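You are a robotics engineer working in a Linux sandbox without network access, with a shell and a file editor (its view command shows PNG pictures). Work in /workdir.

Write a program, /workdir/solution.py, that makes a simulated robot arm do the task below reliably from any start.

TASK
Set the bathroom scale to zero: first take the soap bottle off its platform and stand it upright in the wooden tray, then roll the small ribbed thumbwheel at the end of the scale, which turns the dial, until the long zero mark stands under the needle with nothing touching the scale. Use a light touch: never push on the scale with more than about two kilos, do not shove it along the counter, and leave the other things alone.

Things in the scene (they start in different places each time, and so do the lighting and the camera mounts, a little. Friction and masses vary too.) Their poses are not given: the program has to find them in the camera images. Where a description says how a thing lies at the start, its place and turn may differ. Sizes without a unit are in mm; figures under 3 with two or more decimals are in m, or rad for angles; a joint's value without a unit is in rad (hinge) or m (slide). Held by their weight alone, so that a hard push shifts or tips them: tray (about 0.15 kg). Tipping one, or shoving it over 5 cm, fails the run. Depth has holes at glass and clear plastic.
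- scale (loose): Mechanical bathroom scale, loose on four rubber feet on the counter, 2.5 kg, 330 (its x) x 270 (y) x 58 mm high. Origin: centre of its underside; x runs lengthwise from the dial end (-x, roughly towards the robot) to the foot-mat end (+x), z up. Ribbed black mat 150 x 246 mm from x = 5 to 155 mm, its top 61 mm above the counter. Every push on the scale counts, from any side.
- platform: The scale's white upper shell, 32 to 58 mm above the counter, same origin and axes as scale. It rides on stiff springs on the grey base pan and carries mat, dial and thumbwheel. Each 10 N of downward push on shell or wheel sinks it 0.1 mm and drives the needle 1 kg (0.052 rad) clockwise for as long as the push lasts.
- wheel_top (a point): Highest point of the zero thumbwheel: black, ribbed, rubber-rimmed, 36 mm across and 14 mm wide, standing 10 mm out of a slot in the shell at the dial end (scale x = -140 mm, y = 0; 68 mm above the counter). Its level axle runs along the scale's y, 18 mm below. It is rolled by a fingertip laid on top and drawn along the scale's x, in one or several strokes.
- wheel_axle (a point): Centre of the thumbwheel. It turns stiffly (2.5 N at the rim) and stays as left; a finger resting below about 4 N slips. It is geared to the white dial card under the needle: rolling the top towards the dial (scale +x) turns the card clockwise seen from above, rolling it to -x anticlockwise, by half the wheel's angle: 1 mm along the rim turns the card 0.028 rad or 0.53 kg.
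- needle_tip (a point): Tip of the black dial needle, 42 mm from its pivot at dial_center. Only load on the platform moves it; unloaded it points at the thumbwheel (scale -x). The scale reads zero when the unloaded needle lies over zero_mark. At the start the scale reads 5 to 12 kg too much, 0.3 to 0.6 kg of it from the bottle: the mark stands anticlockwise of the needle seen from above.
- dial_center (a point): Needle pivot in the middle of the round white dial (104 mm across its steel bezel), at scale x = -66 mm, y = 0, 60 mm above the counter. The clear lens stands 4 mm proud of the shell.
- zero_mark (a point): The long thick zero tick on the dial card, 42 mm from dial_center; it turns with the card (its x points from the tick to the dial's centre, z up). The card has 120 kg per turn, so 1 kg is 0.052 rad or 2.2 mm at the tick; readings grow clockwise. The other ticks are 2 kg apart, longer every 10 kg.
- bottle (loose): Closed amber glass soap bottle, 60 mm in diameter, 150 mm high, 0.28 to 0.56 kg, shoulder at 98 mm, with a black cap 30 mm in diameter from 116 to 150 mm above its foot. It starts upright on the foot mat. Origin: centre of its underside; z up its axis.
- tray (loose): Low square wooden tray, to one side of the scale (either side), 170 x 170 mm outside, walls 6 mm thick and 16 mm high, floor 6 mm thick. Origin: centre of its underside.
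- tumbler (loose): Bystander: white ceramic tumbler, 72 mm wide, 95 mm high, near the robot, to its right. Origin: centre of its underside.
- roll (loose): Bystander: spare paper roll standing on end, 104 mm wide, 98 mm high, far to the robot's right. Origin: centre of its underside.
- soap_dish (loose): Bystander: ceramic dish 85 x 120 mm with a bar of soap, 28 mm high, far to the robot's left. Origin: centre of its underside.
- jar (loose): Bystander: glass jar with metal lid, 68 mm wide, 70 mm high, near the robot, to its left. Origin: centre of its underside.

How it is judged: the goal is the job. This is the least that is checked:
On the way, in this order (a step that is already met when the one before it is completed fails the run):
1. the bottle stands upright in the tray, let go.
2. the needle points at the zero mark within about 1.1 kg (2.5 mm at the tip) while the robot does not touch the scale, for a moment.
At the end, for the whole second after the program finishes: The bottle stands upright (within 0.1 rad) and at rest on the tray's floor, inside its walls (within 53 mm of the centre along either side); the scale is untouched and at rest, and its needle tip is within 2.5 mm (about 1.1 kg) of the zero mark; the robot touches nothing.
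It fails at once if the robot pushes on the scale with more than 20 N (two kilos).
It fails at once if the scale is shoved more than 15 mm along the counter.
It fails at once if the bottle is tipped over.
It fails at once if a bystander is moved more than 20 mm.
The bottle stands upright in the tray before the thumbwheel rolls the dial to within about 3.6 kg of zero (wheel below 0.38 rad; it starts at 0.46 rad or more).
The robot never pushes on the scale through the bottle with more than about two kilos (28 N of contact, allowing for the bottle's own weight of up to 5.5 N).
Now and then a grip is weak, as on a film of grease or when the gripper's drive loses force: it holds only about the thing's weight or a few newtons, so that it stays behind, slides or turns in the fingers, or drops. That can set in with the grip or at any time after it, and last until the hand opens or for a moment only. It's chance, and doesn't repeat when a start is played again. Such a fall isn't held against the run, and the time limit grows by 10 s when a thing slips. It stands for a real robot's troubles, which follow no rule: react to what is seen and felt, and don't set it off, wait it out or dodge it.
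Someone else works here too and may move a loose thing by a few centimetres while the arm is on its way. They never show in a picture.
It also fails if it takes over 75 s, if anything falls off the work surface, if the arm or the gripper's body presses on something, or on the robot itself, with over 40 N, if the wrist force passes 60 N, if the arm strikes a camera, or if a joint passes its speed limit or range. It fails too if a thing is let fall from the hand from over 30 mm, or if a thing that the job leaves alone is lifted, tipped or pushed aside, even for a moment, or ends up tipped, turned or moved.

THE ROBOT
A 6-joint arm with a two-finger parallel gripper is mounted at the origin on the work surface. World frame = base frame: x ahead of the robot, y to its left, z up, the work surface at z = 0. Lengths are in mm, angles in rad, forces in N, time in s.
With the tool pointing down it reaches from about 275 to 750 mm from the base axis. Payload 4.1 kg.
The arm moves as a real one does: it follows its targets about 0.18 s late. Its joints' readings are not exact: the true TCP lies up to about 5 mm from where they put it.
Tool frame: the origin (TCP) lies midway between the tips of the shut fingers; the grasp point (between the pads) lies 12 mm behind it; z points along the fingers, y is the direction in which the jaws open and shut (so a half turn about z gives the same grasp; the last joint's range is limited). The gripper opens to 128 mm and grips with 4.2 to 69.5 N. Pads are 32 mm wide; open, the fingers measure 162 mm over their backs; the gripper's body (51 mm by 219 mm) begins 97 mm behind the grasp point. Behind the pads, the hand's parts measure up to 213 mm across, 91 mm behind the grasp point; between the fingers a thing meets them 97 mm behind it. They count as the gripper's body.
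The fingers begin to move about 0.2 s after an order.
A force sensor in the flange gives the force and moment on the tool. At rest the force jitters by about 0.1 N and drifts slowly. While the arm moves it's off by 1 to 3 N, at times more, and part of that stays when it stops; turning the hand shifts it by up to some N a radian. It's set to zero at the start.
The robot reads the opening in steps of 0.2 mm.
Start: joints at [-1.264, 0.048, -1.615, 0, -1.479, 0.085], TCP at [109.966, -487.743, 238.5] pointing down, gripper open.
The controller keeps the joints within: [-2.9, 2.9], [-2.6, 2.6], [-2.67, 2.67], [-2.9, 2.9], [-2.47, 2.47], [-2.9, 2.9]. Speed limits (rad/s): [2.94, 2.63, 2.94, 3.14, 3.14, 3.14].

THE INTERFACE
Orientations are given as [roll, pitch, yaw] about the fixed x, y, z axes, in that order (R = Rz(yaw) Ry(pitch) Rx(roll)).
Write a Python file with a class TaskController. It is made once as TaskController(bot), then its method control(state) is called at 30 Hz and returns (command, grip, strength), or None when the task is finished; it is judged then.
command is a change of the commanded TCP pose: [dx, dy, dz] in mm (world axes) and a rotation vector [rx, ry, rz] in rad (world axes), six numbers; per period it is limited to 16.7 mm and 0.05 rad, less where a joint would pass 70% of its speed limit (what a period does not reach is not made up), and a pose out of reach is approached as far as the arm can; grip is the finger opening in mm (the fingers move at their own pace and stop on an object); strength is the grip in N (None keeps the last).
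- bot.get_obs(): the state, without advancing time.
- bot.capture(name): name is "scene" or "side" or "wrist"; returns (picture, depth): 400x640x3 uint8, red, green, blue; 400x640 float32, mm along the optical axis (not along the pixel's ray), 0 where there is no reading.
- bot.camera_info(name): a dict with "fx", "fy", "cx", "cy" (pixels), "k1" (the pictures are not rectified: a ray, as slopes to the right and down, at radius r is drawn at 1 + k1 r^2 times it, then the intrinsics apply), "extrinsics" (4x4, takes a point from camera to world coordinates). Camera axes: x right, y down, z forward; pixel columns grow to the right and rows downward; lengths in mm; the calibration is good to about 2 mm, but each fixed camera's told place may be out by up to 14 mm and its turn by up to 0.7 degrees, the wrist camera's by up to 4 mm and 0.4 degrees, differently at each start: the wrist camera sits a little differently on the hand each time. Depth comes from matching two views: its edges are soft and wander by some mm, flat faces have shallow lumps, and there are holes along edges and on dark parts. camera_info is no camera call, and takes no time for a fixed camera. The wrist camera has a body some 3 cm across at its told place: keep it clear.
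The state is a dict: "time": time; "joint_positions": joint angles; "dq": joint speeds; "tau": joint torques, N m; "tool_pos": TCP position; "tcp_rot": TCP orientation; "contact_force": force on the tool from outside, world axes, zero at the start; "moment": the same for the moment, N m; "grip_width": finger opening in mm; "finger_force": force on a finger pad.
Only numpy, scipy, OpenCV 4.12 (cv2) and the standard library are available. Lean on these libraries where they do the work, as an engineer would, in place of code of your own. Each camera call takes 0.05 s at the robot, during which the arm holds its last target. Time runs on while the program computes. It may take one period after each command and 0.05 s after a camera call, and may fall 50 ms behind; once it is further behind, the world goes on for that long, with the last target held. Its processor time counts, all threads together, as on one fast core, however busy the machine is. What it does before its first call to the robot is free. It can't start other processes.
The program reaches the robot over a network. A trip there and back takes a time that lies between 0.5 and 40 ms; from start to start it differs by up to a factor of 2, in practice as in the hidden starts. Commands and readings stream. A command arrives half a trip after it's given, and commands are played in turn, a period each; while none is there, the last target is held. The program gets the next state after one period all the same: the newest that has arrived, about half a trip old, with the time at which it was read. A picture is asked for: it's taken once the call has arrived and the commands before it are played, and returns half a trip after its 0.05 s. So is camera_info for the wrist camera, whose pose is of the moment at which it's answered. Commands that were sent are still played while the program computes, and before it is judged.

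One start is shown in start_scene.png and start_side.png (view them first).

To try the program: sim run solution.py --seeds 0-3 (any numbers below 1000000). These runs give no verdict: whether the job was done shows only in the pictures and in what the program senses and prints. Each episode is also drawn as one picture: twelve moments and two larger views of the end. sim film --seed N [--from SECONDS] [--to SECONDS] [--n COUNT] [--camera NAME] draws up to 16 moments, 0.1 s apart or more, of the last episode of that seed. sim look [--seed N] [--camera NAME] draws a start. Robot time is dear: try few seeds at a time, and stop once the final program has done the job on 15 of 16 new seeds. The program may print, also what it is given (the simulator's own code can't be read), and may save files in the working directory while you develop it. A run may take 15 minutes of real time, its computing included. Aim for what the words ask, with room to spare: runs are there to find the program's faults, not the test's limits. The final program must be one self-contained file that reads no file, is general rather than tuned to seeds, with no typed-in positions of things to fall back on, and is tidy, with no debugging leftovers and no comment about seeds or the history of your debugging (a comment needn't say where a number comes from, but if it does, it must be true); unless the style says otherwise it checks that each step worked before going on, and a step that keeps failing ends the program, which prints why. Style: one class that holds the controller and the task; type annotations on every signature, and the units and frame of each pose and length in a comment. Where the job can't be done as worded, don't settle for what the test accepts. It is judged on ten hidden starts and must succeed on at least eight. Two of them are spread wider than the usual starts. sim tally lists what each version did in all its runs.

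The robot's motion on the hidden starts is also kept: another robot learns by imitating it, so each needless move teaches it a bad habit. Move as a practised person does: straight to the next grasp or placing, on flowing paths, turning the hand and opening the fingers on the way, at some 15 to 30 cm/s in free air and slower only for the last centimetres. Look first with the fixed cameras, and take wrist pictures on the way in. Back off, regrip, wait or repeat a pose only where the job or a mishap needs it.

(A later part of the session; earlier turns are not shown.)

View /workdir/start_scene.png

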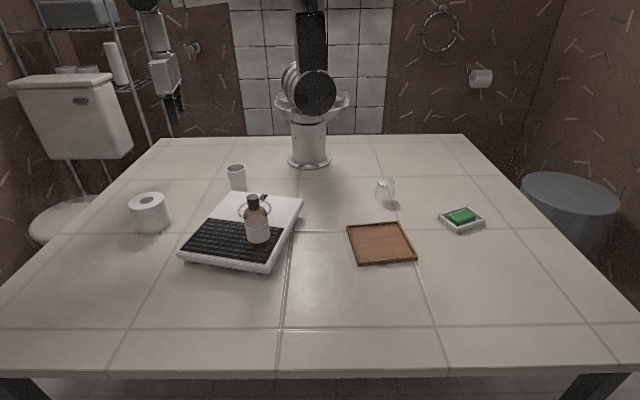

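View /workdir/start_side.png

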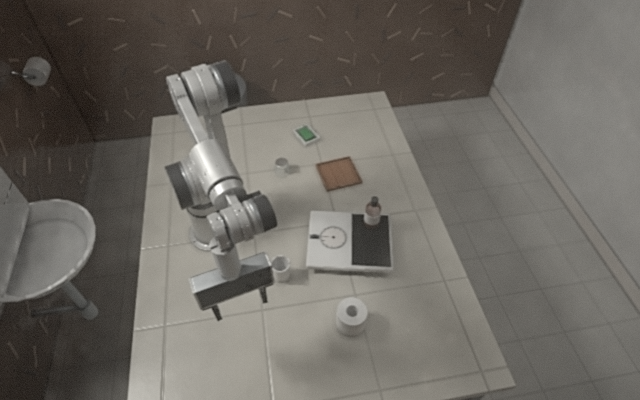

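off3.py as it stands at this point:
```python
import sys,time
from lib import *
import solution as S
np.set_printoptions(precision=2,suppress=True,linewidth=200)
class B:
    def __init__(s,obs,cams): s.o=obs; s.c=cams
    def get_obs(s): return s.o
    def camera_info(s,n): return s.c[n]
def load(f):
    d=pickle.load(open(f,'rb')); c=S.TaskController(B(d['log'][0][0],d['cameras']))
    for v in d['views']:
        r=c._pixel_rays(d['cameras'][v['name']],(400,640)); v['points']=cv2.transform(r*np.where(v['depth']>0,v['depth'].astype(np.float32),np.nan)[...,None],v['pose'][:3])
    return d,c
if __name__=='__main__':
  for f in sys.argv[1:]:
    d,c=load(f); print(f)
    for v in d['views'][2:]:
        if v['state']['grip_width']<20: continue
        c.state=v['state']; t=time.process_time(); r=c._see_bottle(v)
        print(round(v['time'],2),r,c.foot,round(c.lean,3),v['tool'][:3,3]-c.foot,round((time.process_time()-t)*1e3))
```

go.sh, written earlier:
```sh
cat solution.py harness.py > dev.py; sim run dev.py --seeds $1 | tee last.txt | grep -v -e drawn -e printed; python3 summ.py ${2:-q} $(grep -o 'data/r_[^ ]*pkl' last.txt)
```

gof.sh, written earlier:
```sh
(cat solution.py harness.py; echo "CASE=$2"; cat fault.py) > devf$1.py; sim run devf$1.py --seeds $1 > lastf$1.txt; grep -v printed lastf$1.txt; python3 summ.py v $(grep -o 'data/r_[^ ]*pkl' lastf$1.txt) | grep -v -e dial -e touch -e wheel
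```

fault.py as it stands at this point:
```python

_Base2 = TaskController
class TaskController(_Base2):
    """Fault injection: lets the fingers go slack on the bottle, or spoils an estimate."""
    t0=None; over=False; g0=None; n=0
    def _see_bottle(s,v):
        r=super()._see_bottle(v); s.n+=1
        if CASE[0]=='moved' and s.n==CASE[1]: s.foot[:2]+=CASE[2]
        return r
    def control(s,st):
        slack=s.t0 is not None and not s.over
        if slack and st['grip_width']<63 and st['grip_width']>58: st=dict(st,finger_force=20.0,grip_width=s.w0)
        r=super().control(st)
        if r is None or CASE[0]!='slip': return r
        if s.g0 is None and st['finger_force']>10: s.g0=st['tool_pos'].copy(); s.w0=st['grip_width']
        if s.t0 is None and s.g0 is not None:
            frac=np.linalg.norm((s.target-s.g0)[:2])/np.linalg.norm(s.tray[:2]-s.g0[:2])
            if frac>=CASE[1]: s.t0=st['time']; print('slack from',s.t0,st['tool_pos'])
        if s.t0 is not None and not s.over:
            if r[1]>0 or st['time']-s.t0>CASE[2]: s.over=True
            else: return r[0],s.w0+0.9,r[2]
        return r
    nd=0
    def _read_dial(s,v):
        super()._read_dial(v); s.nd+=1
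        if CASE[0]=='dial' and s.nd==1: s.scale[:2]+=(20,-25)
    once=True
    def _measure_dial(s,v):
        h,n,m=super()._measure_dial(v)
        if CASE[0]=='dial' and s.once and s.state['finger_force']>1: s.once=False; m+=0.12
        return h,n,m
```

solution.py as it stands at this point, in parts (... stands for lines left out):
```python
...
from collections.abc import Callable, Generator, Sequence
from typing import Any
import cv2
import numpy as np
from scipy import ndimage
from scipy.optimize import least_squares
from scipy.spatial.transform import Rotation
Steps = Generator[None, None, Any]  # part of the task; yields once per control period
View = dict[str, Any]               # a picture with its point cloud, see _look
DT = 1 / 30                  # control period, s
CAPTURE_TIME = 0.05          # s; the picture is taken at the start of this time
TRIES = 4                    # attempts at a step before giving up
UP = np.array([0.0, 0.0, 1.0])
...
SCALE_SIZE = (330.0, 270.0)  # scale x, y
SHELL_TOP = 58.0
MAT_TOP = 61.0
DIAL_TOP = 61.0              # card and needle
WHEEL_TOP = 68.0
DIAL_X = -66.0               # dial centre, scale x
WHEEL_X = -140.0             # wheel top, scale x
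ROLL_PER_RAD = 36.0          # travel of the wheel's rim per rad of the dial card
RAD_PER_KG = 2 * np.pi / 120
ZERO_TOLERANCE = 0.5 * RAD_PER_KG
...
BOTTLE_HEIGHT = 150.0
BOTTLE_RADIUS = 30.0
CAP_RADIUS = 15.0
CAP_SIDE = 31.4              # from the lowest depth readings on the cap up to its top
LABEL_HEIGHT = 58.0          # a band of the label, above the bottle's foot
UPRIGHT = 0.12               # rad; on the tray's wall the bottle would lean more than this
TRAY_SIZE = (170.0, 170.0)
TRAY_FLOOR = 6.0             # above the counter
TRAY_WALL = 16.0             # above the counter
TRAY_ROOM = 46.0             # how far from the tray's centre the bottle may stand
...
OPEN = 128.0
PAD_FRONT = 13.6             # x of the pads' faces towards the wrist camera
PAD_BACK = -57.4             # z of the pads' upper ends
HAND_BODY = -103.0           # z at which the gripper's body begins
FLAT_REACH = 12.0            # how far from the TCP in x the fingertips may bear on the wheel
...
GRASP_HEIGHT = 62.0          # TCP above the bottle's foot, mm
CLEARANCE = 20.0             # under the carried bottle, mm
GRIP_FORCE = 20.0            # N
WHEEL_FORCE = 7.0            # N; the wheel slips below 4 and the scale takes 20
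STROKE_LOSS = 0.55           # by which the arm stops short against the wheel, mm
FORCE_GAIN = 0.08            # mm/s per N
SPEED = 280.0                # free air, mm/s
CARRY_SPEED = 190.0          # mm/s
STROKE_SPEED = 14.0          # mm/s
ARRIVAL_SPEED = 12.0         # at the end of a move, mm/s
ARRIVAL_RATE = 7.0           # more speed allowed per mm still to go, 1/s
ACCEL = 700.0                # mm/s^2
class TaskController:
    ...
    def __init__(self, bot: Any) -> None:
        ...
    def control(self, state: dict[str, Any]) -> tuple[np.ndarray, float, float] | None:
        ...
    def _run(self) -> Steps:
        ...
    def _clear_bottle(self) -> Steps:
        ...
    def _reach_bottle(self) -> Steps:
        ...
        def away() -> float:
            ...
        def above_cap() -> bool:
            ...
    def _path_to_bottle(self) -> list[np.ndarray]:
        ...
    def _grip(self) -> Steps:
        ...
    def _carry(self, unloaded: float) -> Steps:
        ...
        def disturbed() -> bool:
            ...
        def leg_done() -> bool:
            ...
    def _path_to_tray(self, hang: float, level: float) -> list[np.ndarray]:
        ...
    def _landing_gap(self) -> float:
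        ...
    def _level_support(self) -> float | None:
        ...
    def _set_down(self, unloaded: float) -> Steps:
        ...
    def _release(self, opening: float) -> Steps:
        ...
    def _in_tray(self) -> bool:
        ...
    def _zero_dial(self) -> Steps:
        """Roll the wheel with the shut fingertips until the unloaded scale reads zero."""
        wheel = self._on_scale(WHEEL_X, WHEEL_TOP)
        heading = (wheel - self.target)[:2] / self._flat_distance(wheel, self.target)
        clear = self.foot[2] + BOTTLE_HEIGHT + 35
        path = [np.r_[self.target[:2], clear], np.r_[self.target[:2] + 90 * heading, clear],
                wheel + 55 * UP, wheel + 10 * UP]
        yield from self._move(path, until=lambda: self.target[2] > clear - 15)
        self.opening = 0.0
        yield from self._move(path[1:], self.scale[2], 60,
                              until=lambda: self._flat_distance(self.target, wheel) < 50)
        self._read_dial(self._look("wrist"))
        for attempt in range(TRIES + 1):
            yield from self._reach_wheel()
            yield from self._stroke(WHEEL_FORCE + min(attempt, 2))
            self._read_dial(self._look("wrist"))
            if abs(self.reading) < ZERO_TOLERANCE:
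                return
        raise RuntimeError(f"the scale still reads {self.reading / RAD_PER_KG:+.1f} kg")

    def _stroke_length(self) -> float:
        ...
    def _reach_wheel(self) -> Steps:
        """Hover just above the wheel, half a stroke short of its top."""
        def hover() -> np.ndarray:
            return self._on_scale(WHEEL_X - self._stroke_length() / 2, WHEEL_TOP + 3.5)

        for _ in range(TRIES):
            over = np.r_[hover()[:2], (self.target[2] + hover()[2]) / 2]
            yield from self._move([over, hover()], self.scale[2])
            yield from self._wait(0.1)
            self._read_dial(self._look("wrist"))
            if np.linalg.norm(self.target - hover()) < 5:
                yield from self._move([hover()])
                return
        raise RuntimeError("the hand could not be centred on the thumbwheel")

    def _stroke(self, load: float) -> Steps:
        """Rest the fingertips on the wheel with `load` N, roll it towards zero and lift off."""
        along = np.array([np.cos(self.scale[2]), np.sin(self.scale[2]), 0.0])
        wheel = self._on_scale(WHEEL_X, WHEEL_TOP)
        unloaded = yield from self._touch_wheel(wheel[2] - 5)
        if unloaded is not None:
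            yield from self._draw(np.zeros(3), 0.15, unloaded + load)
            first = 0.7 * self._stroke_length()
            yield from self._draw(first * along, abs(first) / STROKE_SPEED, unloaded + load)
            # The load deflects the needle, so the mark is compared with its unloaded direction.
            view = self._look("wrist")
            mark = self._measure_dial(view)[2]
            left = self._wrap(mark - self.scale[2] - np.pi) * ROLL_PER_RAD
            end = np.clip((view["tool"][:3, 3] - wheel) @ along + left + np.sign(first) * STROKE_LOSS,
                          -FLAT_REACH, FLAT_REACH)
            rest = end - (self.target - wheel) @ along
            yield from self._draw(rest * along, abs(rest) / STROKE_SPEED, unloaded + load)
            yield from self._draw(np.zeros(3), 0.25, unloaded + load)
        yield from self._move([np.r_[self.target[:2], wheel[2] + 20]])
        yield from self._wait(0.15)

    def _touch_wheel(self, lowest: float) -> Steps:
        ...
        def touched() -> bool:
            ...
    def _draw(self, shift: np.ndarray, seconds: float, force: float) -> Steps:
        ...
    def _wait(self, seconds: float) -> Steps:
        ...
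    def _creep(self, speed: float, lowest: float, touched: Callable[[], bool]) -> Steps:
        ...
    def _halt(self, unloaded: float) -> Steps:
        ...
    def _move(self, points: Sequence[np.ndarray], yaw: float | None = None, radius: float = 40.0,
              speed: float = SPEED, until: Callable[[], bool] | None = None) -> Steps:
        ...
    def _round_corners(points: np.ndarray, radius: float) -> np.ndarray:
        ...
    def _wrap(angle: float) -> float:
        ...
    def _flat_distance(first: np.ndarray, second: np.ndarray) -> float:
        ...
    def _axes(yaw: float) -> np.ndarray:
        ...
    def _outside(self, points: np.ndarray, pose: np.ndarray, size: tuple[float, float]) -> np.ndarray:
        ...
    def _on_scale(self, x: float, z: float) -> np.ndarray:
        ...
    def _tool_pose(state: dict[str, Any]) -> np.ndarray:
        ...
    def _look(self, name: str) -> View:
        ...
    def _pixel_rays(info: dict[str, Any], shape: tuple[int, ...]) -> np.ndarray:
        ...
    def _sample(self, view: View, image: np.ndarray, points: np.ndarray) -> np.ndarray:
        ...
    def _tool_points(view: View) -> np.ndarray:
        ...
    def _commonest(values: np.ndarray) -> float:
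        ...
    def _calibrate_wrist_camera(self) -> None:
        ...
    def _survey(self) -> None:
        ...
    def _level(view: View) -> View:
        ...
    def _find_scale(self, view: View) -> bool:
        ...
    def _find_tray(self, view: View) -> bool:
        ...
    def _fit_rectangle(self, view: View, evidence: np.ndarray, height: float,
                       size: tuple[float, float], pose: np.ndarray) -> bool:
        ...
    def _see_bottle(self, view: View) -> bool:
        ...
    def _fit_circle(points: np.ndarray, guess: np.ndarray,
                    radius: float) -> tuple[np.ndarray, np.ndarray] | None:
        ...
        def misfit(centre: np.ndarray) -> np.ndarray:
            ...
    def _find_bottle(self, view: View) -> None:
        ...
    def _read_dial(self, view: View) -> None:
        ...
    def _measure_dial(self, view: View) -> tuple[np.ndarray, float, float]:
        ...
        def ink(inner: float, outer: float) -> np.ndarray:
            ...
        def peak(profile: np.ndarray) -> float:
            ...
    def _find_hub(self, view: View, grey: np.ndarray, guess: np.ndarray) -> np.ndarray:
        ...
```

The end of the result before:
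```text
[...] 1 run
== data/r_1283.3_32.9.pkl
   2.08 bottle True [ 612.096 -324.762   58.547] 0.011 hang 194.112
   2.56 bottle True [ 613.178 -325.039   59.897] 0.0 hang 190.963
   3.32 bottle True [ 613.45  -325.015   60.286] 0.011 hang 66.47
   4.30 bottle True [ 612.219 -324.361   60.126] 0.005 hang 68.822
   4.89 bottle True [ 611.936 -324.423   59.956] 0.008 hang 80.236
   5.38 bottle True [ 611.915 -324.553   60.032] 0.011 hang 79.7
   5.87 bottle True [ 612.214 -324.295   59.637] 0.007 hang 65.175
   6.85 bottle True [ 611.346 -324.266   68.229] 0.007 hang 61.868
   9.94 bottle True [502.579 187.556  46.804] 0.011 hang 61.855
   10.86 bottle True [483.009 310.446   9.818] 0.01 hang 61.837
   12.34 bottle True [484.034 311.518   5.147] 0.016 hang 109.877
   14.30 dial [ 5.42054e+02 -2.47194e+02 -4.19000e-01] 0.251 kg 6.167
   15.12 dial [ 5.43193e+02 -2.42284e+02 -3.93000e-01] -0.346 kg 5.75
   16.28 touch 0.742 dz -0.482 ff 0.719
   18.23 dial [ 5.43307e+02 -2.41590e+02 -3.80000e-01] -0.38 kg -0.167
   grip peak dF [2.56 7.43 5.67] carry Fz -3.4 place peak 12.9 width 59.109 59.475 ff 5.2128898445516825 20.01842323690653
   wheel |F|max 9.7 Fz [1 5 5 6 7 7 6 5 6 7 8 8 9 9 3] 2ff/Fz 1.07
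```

```bash
cd /workdir; cat > off6.py <<'E'
from off3 import *
rows=[]
for f in sys.argv[1:]:
    d,c=load(f); sc=[e for e in d['ev'] if ' dial [' in e]; c.scale=np.array(sc[1].split('[')[1].split(']')[0].split(),float); r=[]
    for v in [v for v in d['views'][2:] if v['state']['grip_width']<5 and v['state']['finger_force']<.2][:3]:
        h,n,m=c._measure_dial(v); g=h+np.dstack([*np.mgrid[50:-50:-.2,50:-50:-.2],np.zeros((500,500))])
        im=cv2.cvtColor(c._sample(v,cv2.cvtColor(v['picture'],cv2.COLOR_RGB2GRAY),g).astype(np.uint8),cv2.COLOR_GRAY2BGR)
        for a,col in((n,(0,0,255)),(m,(0,255,0))): cv2.line(im,(250,250),(int(250-245*np.sin(a)),int(250-245*np.cos(a))),col,1)
        cv2.circle(im,(250,250),33,(255,0,0)); r.append(im)
    rows.append(np.hstack(r))
cv2.imwrite('m.png',np.vstack(rows))
E
python3 off6.py data/r_1283.3_32.9.pkl data/r_1302.5_29.6.pkl
```

View /workdir/m.png

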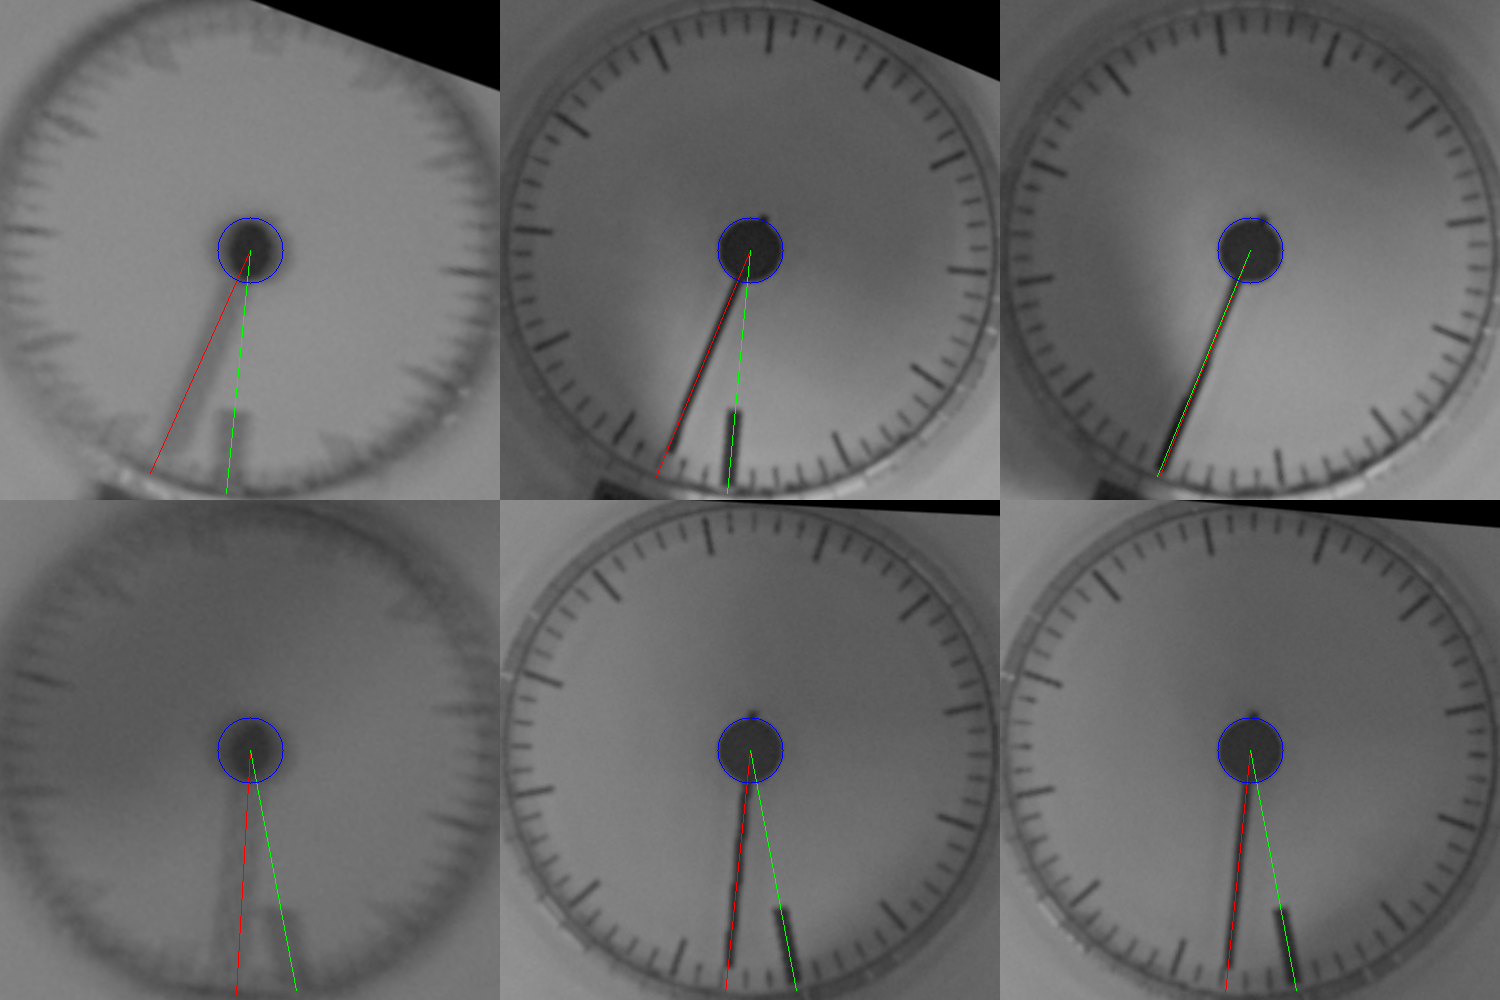

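```bash
cd /workdir; python3 - <<'E'
s=open('solution.py').read()
def rep(a,b):
    global s
    assert s.count(a)==1,a
    s=s.replace(a,b)
rep('''        wheel = self._on_scale(WHEEL_X, WHEEL_TOP)
        heading''','''        wheel = self._on_scale(WHEEL_X - FLAT_REACH / 2, WHEEL_TOP)
        heading''')
rep("wheel + 55 * UP, wheel + 10 * UP]","wheel + 55 * UP, wheel + 9 * UP]")
rep('''        yield from self._move(path[1:], self.scale[2], 60,
                              until=lambda: self._flat_distance(self.target, wheel) < 50)
        self._read_dial(self._look("wrist"))
''','''        yield from self._move(path[1:], self.scale[2], 60)
''')
a=s.index('        """Hover just above the wheel'); b=s.index('        raise RuntimeError("the hand could not be centred on the thumb')
s=s[:a]+'''        """Read the dial and hover just above the wheel, half a stroke short of its top."""
        for _ in range(TRIES):
            yield from self._wait(0.1)  # the lagging arm slows down, so the picture is sharp
            self._read_dial(self._look("wrist"))
            hover = self._on_scale(WHEEL_X - self._stroke_length() / 2, WHEEL_TOP + 2.5)
            close = np.linalg.norm(self.target - hover) < 20
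            over = np.r_[hover[:2], (self.target[2] + hover[2]) / 2]
            yield from self._move([over, hover], self.scale[2])
            if close:
                return
'''+s[b:]
open('solution.py','w').write(s)
E
bash go.sh 100; sed -i 's/s.nd==1: s.scale\[:2\]+=(20,-25)/s.nd==-1: pass/' fault.py; cat >> fault.py <<'E'
    def _zero_dial(s):
        if CASE[0]=='dial': s.scale[:2]+=(30,-35)
        yield from super()._zero_dial()
E
bash gof.sh 11 "('dial',)" | grep -v -e 'tray [TF]' -e scale\ [TF] -e 'bottle T'
```

```text
seed 100: ran (15.42 s, 0.14 s of it while the program computed)
  peaks (forces smoothed over 0.04 s; joint_speed as a share of its limit): {'wrist_N': 13.42, 'joint_speed': 0.22}
    Done: the bottle is in the tray and the scale reads +0.00 kg.
    data/r_1302.5_29.6.pkl [  75.9  -20.8 -192.7]
1 run
== data/r_1302.5_29.6.pkl
   11.02 dial [ 5.99831e+02 -2.17021e+02 -1.00000e-01] -0.894 kg 5.583
   12.15 touch 0.2 dz 0.083 ff 0.945
   14.12 dial [ 5.99720e+02 -2.17019e+02 -1.00000e-01] -0.744 kg 0.0
   grip peak dF [1.84 5.96 5.9 ] carry Fz -3.7 place peak 15.2 width 59.841 59.841 ff 19.487207382917404 20.016589164733887
   wheel |F|max 10.6 Fz [3 7 7 6 6 6 7 6 8 8 8 9 9 9 7] 2ff/Fz 0.95
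seed 11: ran (20.61 s, 0.14 s of it while the program computed)
  peaks (forces smoothed over 0.04 s; joint_speed as a share of its limit): {'wrist_N': 12.65, 'joint_speed': 0.22}
    Done: the bottle is in the tray and the scale reads +0.17 kg.
    data/r_1283.3_32.9.pkl [  76.2  -22.3 -194. ]
seed 11 drawn, picture: /workdir/pics/film_41_11.png
1 run
== data/r_1283.3_32.9.pkl
   12.48 dial [ 5.43285e+02 -2.42032e+02 -3.84000e-01] -0.294 kg 5.5
   13.31 dial [ 5.43071e+02 -2.41632e+02 -3.84000e-01] -0.649 kg 5.5
   14.14 touch 0.239 dz -0.116 ff 0.33
   16.38 dial [ 5.43079e+02 -2.42147e+02 -3.88000e-01] -0.411 kg -2.25
   16.53 dial [ 5.43206e+02 -2.42160e+02 -3.88000e-01] -0.286 kg -2.25
   17.87 touch 0.129 dz -0.651 ff 0.485
   19.31 dial [ 5.43149e+02 -2.41909e+02 -3.84000e-01] -0.55 kg 0.167
   grip peak dF [2.56 7.43 5.67] carry Fz -3.8 place peak 14.6 width 59.109 59.475 ff 5.2128898445516825 20.02484707161784
   wheel |F|max 10.4 Fz [ 1  6  6  6  6  7  6  6  6  6  7  8  8  9  9  9 10  3  3  4  5  4  3  4  4  4  5] 2ff/Fz 0.97
```

```bash
cd /workdir; sim run solution.py --seeds 200-215 | tee final2.txt | grep -v -e printed -e drawn; python3 -c "
import cv2,numpy as np,re
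f=re.findall(r'/workdir/pics/\S+',open('final2.txt').read()); t=[cv2.resize(cv2.imread(x)[675:],None,fx=.5,fy=.5,interpolation=cv2.INTER_AREA) for x in f]
while len(t)%3: t.append(t[0]*0)
cv2.imwrite('m.png',np.vstack([np.hstack(t[i:i+3]) for i in range(0,len(t),3)])); print(len(f))"; sim tally | tail -4
```

View /workdir/m.png

```text
seed 200: ran (15.92 s, 0.15 s of it while the program computed)
  peaks (forces smoothed over 0.04 s; joint_speed as a share of its limit): {'wrist_N': 13.37, 'joint_speed': 0.26}
    Done: the bottle is in the tray and the scale reads -0.00 kg.
seed 201: ran (14.36 s, 0.15 s of it while the program computed)
  peaks (forces smoothed over 0.04 s; joint_speed as a share of its limit): {'wrist_N': 9.98, 'joint_speed': 0.26}
    Done: the bottle is in the tray and the scale reads -0.00 kg.
seed 202: ran (15.62 s, 0.15 s of it while the program computed)
  peaks (forces smoothed over 0.04 s; joint_speed as a share of its limit): {'wrist_N': 15.14, 'joint_speed': 0.24}
    Done: the bottle is in the tray and the scale reads +0.33 kg.
seed 203: ran (17.64 s, 0.14 s of it while the program computed)
  peaks (forces smoothed over 0.04 s; joint_speed as a share of its limit): {'wrist_N': 12.41, 'joint_speed': 0.26}; upsets: ['tray was moved 23 mm at 7.3 s']
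    Done: the bottle is in the tray and the scale reads -0.33 kg.
seed 204: ran (16.11 s, 0.16 s of it while the program computed)
  peaks (forces smoothed over 0.04 s; joint_speed as a share of its limit): {'wrist_N': 13.91, 'joint_speed': 0.27}
    Done: the bottle is in the tray and the scale reads -0.08 kg.
seed 205: ran (14.65 s, 0.15 s of it while the program computed)
  peaks (forces smoothed over 0.04 s; joint_speed as a share of its limit): {'wrist_N': 17.34, 'joint_speed': 0.22}; upsets: ['tray was moved 21 mm at 5.5 s']
    Done: the bottle is in the tray and the scale reads +0.08 kg.
seed 206: ran (16.72 s, 0.14 s of it while the program computed)
  peaks (forces smoothed over 0.04 s; joint_speed as a share of its limit): {'wrist_N': 10.59, 'joint_speed': 0.29}; upsets: ['tray was moved 22 mm at 6.6 s']
    Done: the bottle is in the tray and the scale reads +0.00 kg.
seed 207: ran (15.04 s, 0.14 s of it while the program computed)
  peaks (forces smoothed over 0.04 s; joint_speed as a share of its limit): {'wrist_N': 9.76, 'joint_speed': 0.29}; upsets: ['tray was moved 16 mm at 5.3 s']
    Done: the bottle is in the tray and the scale reads +0.08 kg.
seed 208: ran (15.43 s, 0.14 s of it while the program computed)
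  peaks (forces smoothed over 0.04 s; joint_speed as a share of its limit): {'wrist_N': 10.22, 'joint_speed': 0.2}
    Done: the bottle is in the tray and the scale reads +0.17 kg.
seed 209: ran (17.85 s, 0.14 s of it while the program computed)
  peaks (forces smoothed over 0.04 s; joint_speed as a share of its limit): {'wrist_N': 7.81, 'joint_speed': 0.27}
    Done: the bottle is in the tray and the scale reads -0.25 kg.
seed 210: ran (20.11 s, 0.14 s of it while the program computed)
  peaks (forces smoothed over 0.04 s; joint_speed as a share of its limit): {'wrist_N': 15.04, 'joint_speed': 0.31}; upsets: ['tray was moved 23 mm at 10.8 s']
    The grip on the bottle changed; stopping to look.
    The bottle is not standing in the tray yet; taking it again.
    Done: the bottle is in the tray and the scale reads +0.17 kg.
seed 211: ran (17.08 s, 0.14 s of it while the program computed)
  peaks (forces smoothed over 0.04 s; joint_speed as a share of its limit): {'wrist_N': 10.84, 'joint_speed': 0.25}; upsets: ['tray was moved 22 mm at 6.6 s']
    Done: the bottle is in the tray and the scale reads +0.00 kg.
seed 212: ran (17.96 s, 0.14 s of it while the program computed)
  peaks (forces smoothed over 0.04 s; joint_speed as a share of its limit): {'wrist_N': 11.49, 'joint_speed': 0.27}
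    Done: the bottle is in the tray and the scale reads +0.17 kg.
seed 213: ran (17.89 s, 0.14 s of it while the program computed)
  peaks (forces smoothed over 0.04 s; joint_speed as a share of its limit): {'wrist_N': 9.75, 'joint_speed': 0.29}
    Done: the bottle is in the tray and the scale reads +0.17 kg.
seed 214: ran (16.79 s, 0.14 s of it while the program computed)
  peaks (forces smoothed over 0.04 s; joint_speed as a share of its limit): {'wrist_N': 10.38, 'joint_speed': 0.23}; upsets: ['tray was moved 24 mm at 6.1 s']
    Done: the bottle is in the tray and the scale reads +0.33 kg.
seed 215: ran (15.77 s, 0.14 s of it while the program computed)
  peaks (forces smoothed over 0.04 s; joint_speed as a share of its limit): {'wrist_N': 8.66, 'joint_speed': 0.25}; upsets: ['tray was moved 25 mm at 5.5 s']
    Done: the bottle is in the tray and the scale reads +0.08 kg.
16 run
16
version 18, devf11.py: 1 runs, on seeds 11; peak wrist force 12 N, highest fall 0 mm, largest shift of a thing to be left alone 0 mm
version 19, dev.py: 1 runs, on seeds 100; peak wrist force 13 N, highest fall 0 mm, largest shift of a thing to be left alone 0 mm
version 20, devf11.py: 1 runs, on seeds 11; peak wrist force 13 N, highest fall 0 mm, largest shift of a thing to be left alone 0 mm
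version 21, solution.py as it stands: 16 runs, on seeds 200-215; peak wrist force 17 N, highest fall 0 mm, largest shift of a thing to be left alone 0 mm
```

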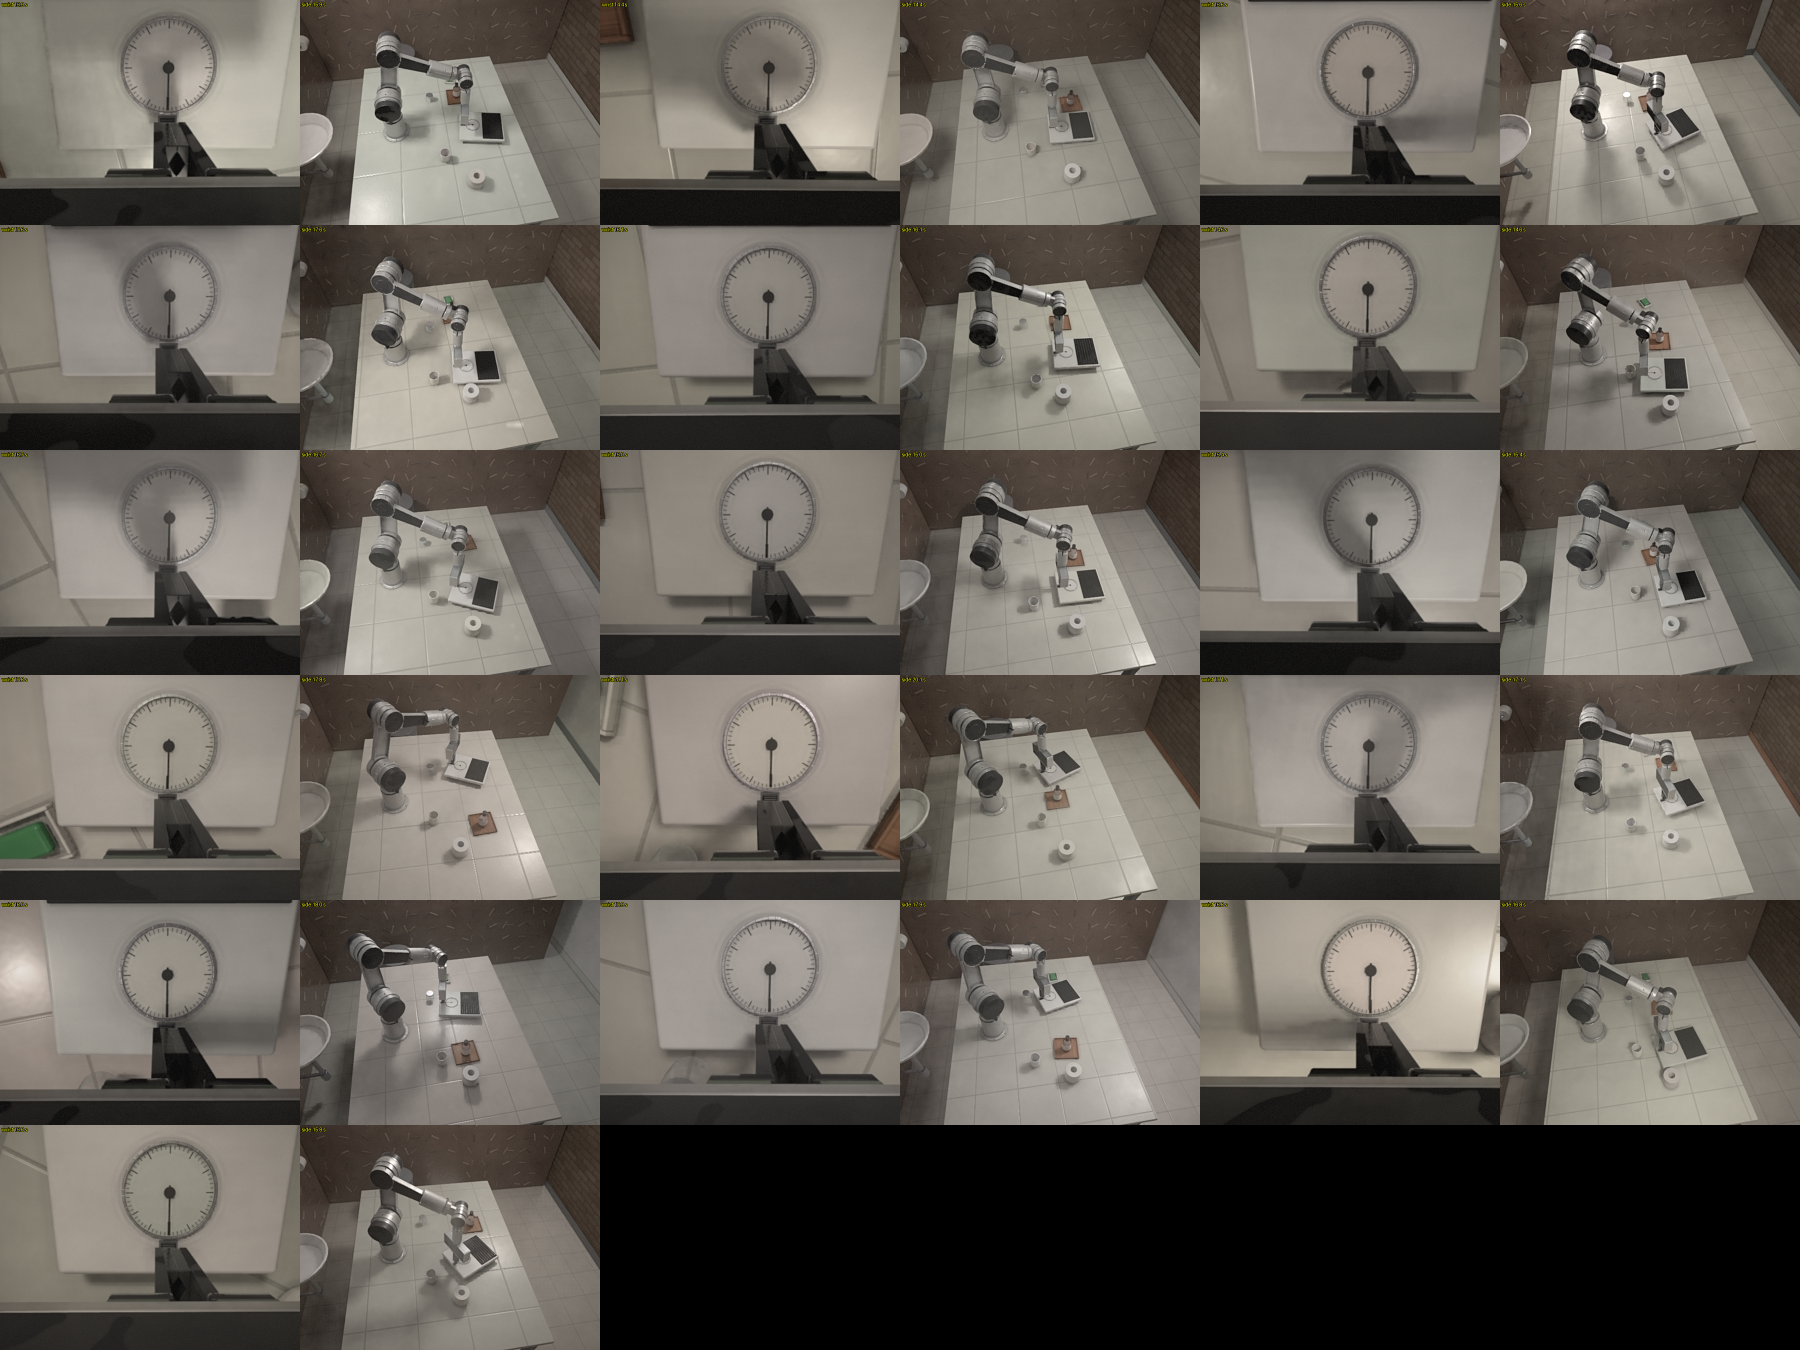

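```bash
cd /workdir; python3 -c "
import cv2,numpy as np,re
f=re.findall(r'/workdir/pics/\S+',open('final2.txt').read()); t=[cv2.resize(cv2.imread(x)[510:640,940:1180],None,fx=1.8,fy=1.8,interpolation=cv2.INTER_CUBIC) for x in f]
cv2.imwrite('m.png',np.vstack([np.hstack(t[i:i+4]) for i in range(0,16,4)]))"; cp $(sim film --seed 210 --from 4.6 --to 9.1 --n 16 --camera wrist | grep -o '/workdir/pics/\S*') m2.png; sim tally | cut -c1-170
```

View /workdir/m.png

View /workdir/m2.png

```text
versions 1-9: 22 runs
version 10, devf6.py: 1 runs, on seeds 6; peak wrist force 13 N, highest fall 0 mm, largest shift of a thing to be left alone 0 mm
version 11, devf9.py: 1 runs, on seeds 9; peak wrist force 10 N, highest fall 6 mm, largest shift of a thing to be left alone 0 mm
version 12, devf10.py: 1 runs, on seeds 10; peak wrist force 11 N, highest fall 0 mm, largest shift of a thing to be left alone 0 mm
version 13, devf12.py: 1 runs, on seeds 12; peak wrist force 13 N, highest fall 0 mm, largest shift of a thing to be left alone 0 mm
version 14, dev.py: 1 runs, on seeds 14; peak wrist force 11 N, highest fall 0 mm, largest shift of a thing to be left alone 0 mm
version 15, solution.py: 8 runs, on seeds 100-107; peak wrist force 18 N, highest fall 4 mm, largest shift of a thing to be left alone 0 mm
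version 16, dev.py: 2 runs, on seeds 100-101; peak wrist force 10 N, highest fall 4 mm, largest shift of a thing to be left alone 0 mm
version 17, dev.py: 1 runs, on seeds 101; peak wrist force 10 N, highest fall 0 mm, largest shift of a thing to be left alone 0 mm
version 18, devf11.py: 1 runs, on seeds 11; peak wrist force 12 N, highest fall 0 mm, largest shift of a thing to be left alone 0 mm
version 19, dev.py: 1 runs, on seeds 100; peak wrist force 13 N, highest fall 0 mm, largest shift of a thing to be left alone 0 mm
version 20, devf11.py: 1 runs, on seeds 11; peak wrist force 13 N, highest fall 0 mm, largest shift of a thing to be left alone 0 mm
version 21, solution.py as it stands: 16 runs, on seeds 200-215; peak wrist force 17 N, highest fall 0 mm, largest shift of a thing to be left alone 0 mm
```

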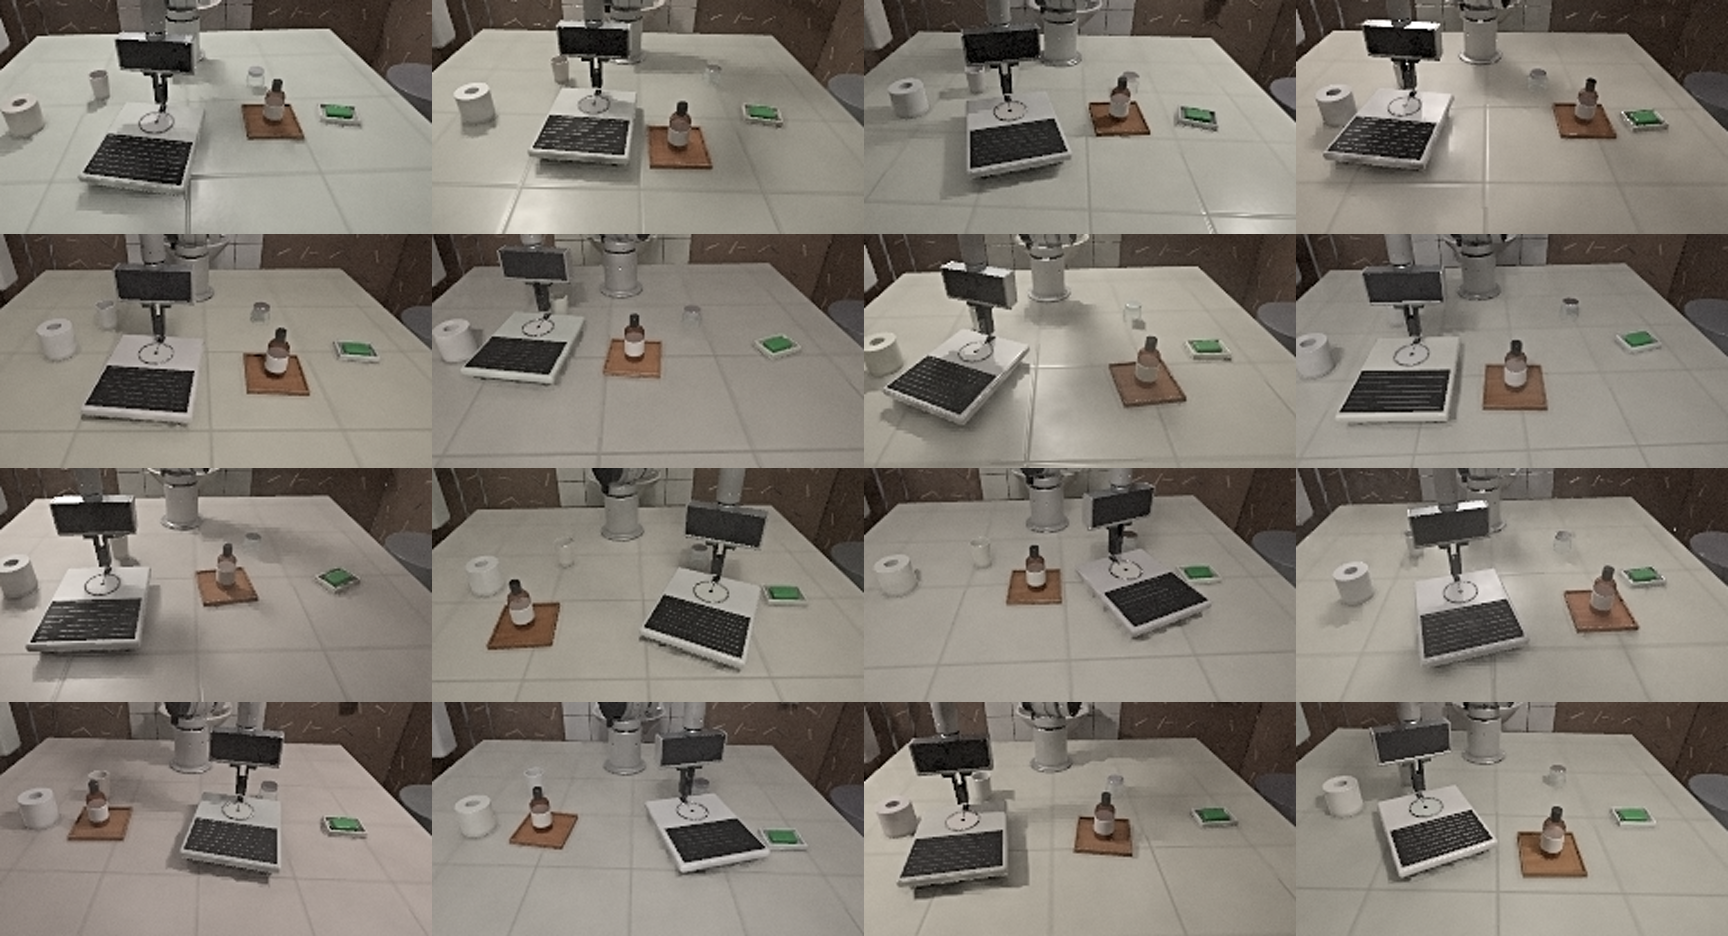

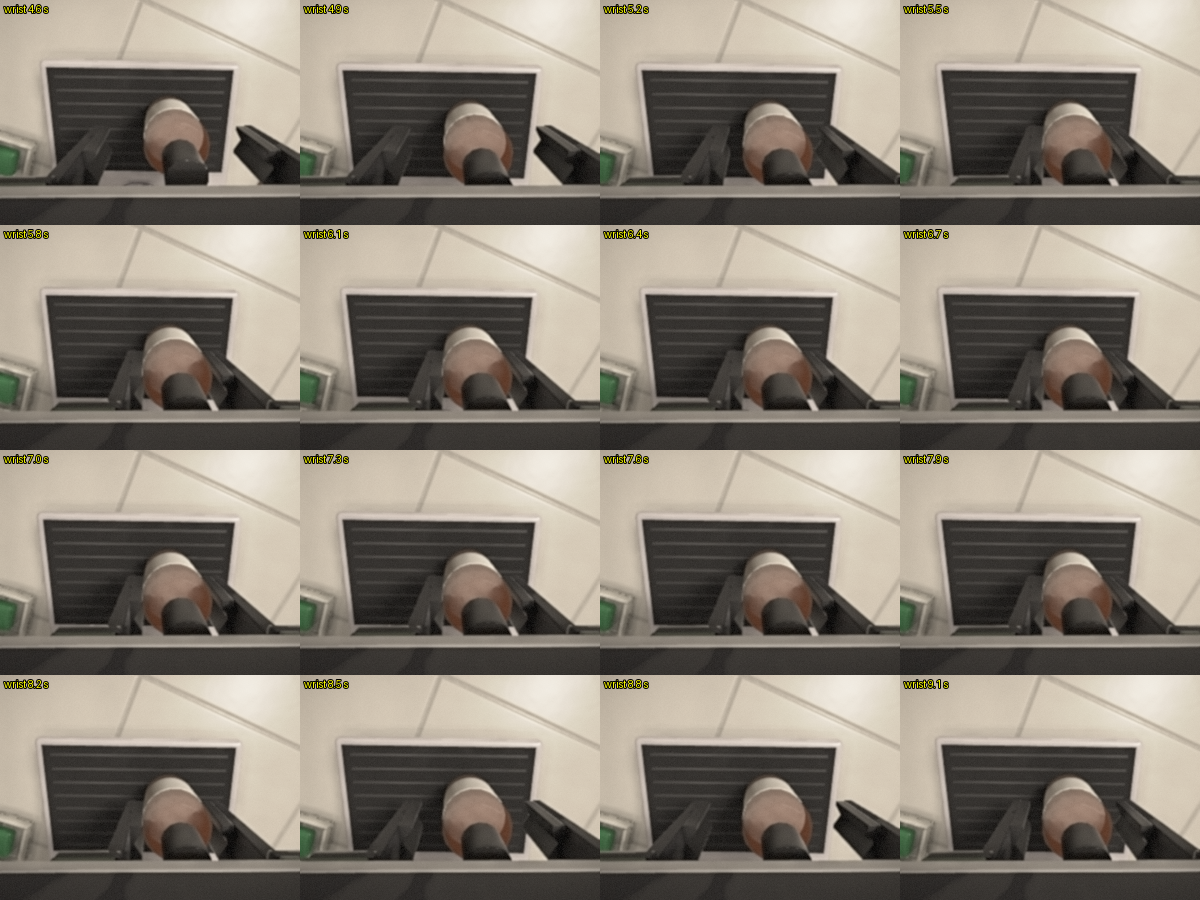

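```bash
cd /workdir; mkdir -p dev; for f in *.py *.sh *.txt m*.png; do [ "$f" != solution.py ] && mv "$f" dev/; done; rm -rf data __pycache__; ls; sim tally | tail -1; grep -nE 'open\(|pickle|seed' solution.py
```

```text
dev
pics
solution.py
start_scene.png
start_side.png
version 21, solution.py as it stands: 16 runs, on seeds 200-215; peak wrist force 17 N, highest fall 0 mm, largest shift of a thing to be left alone 0 mm
```

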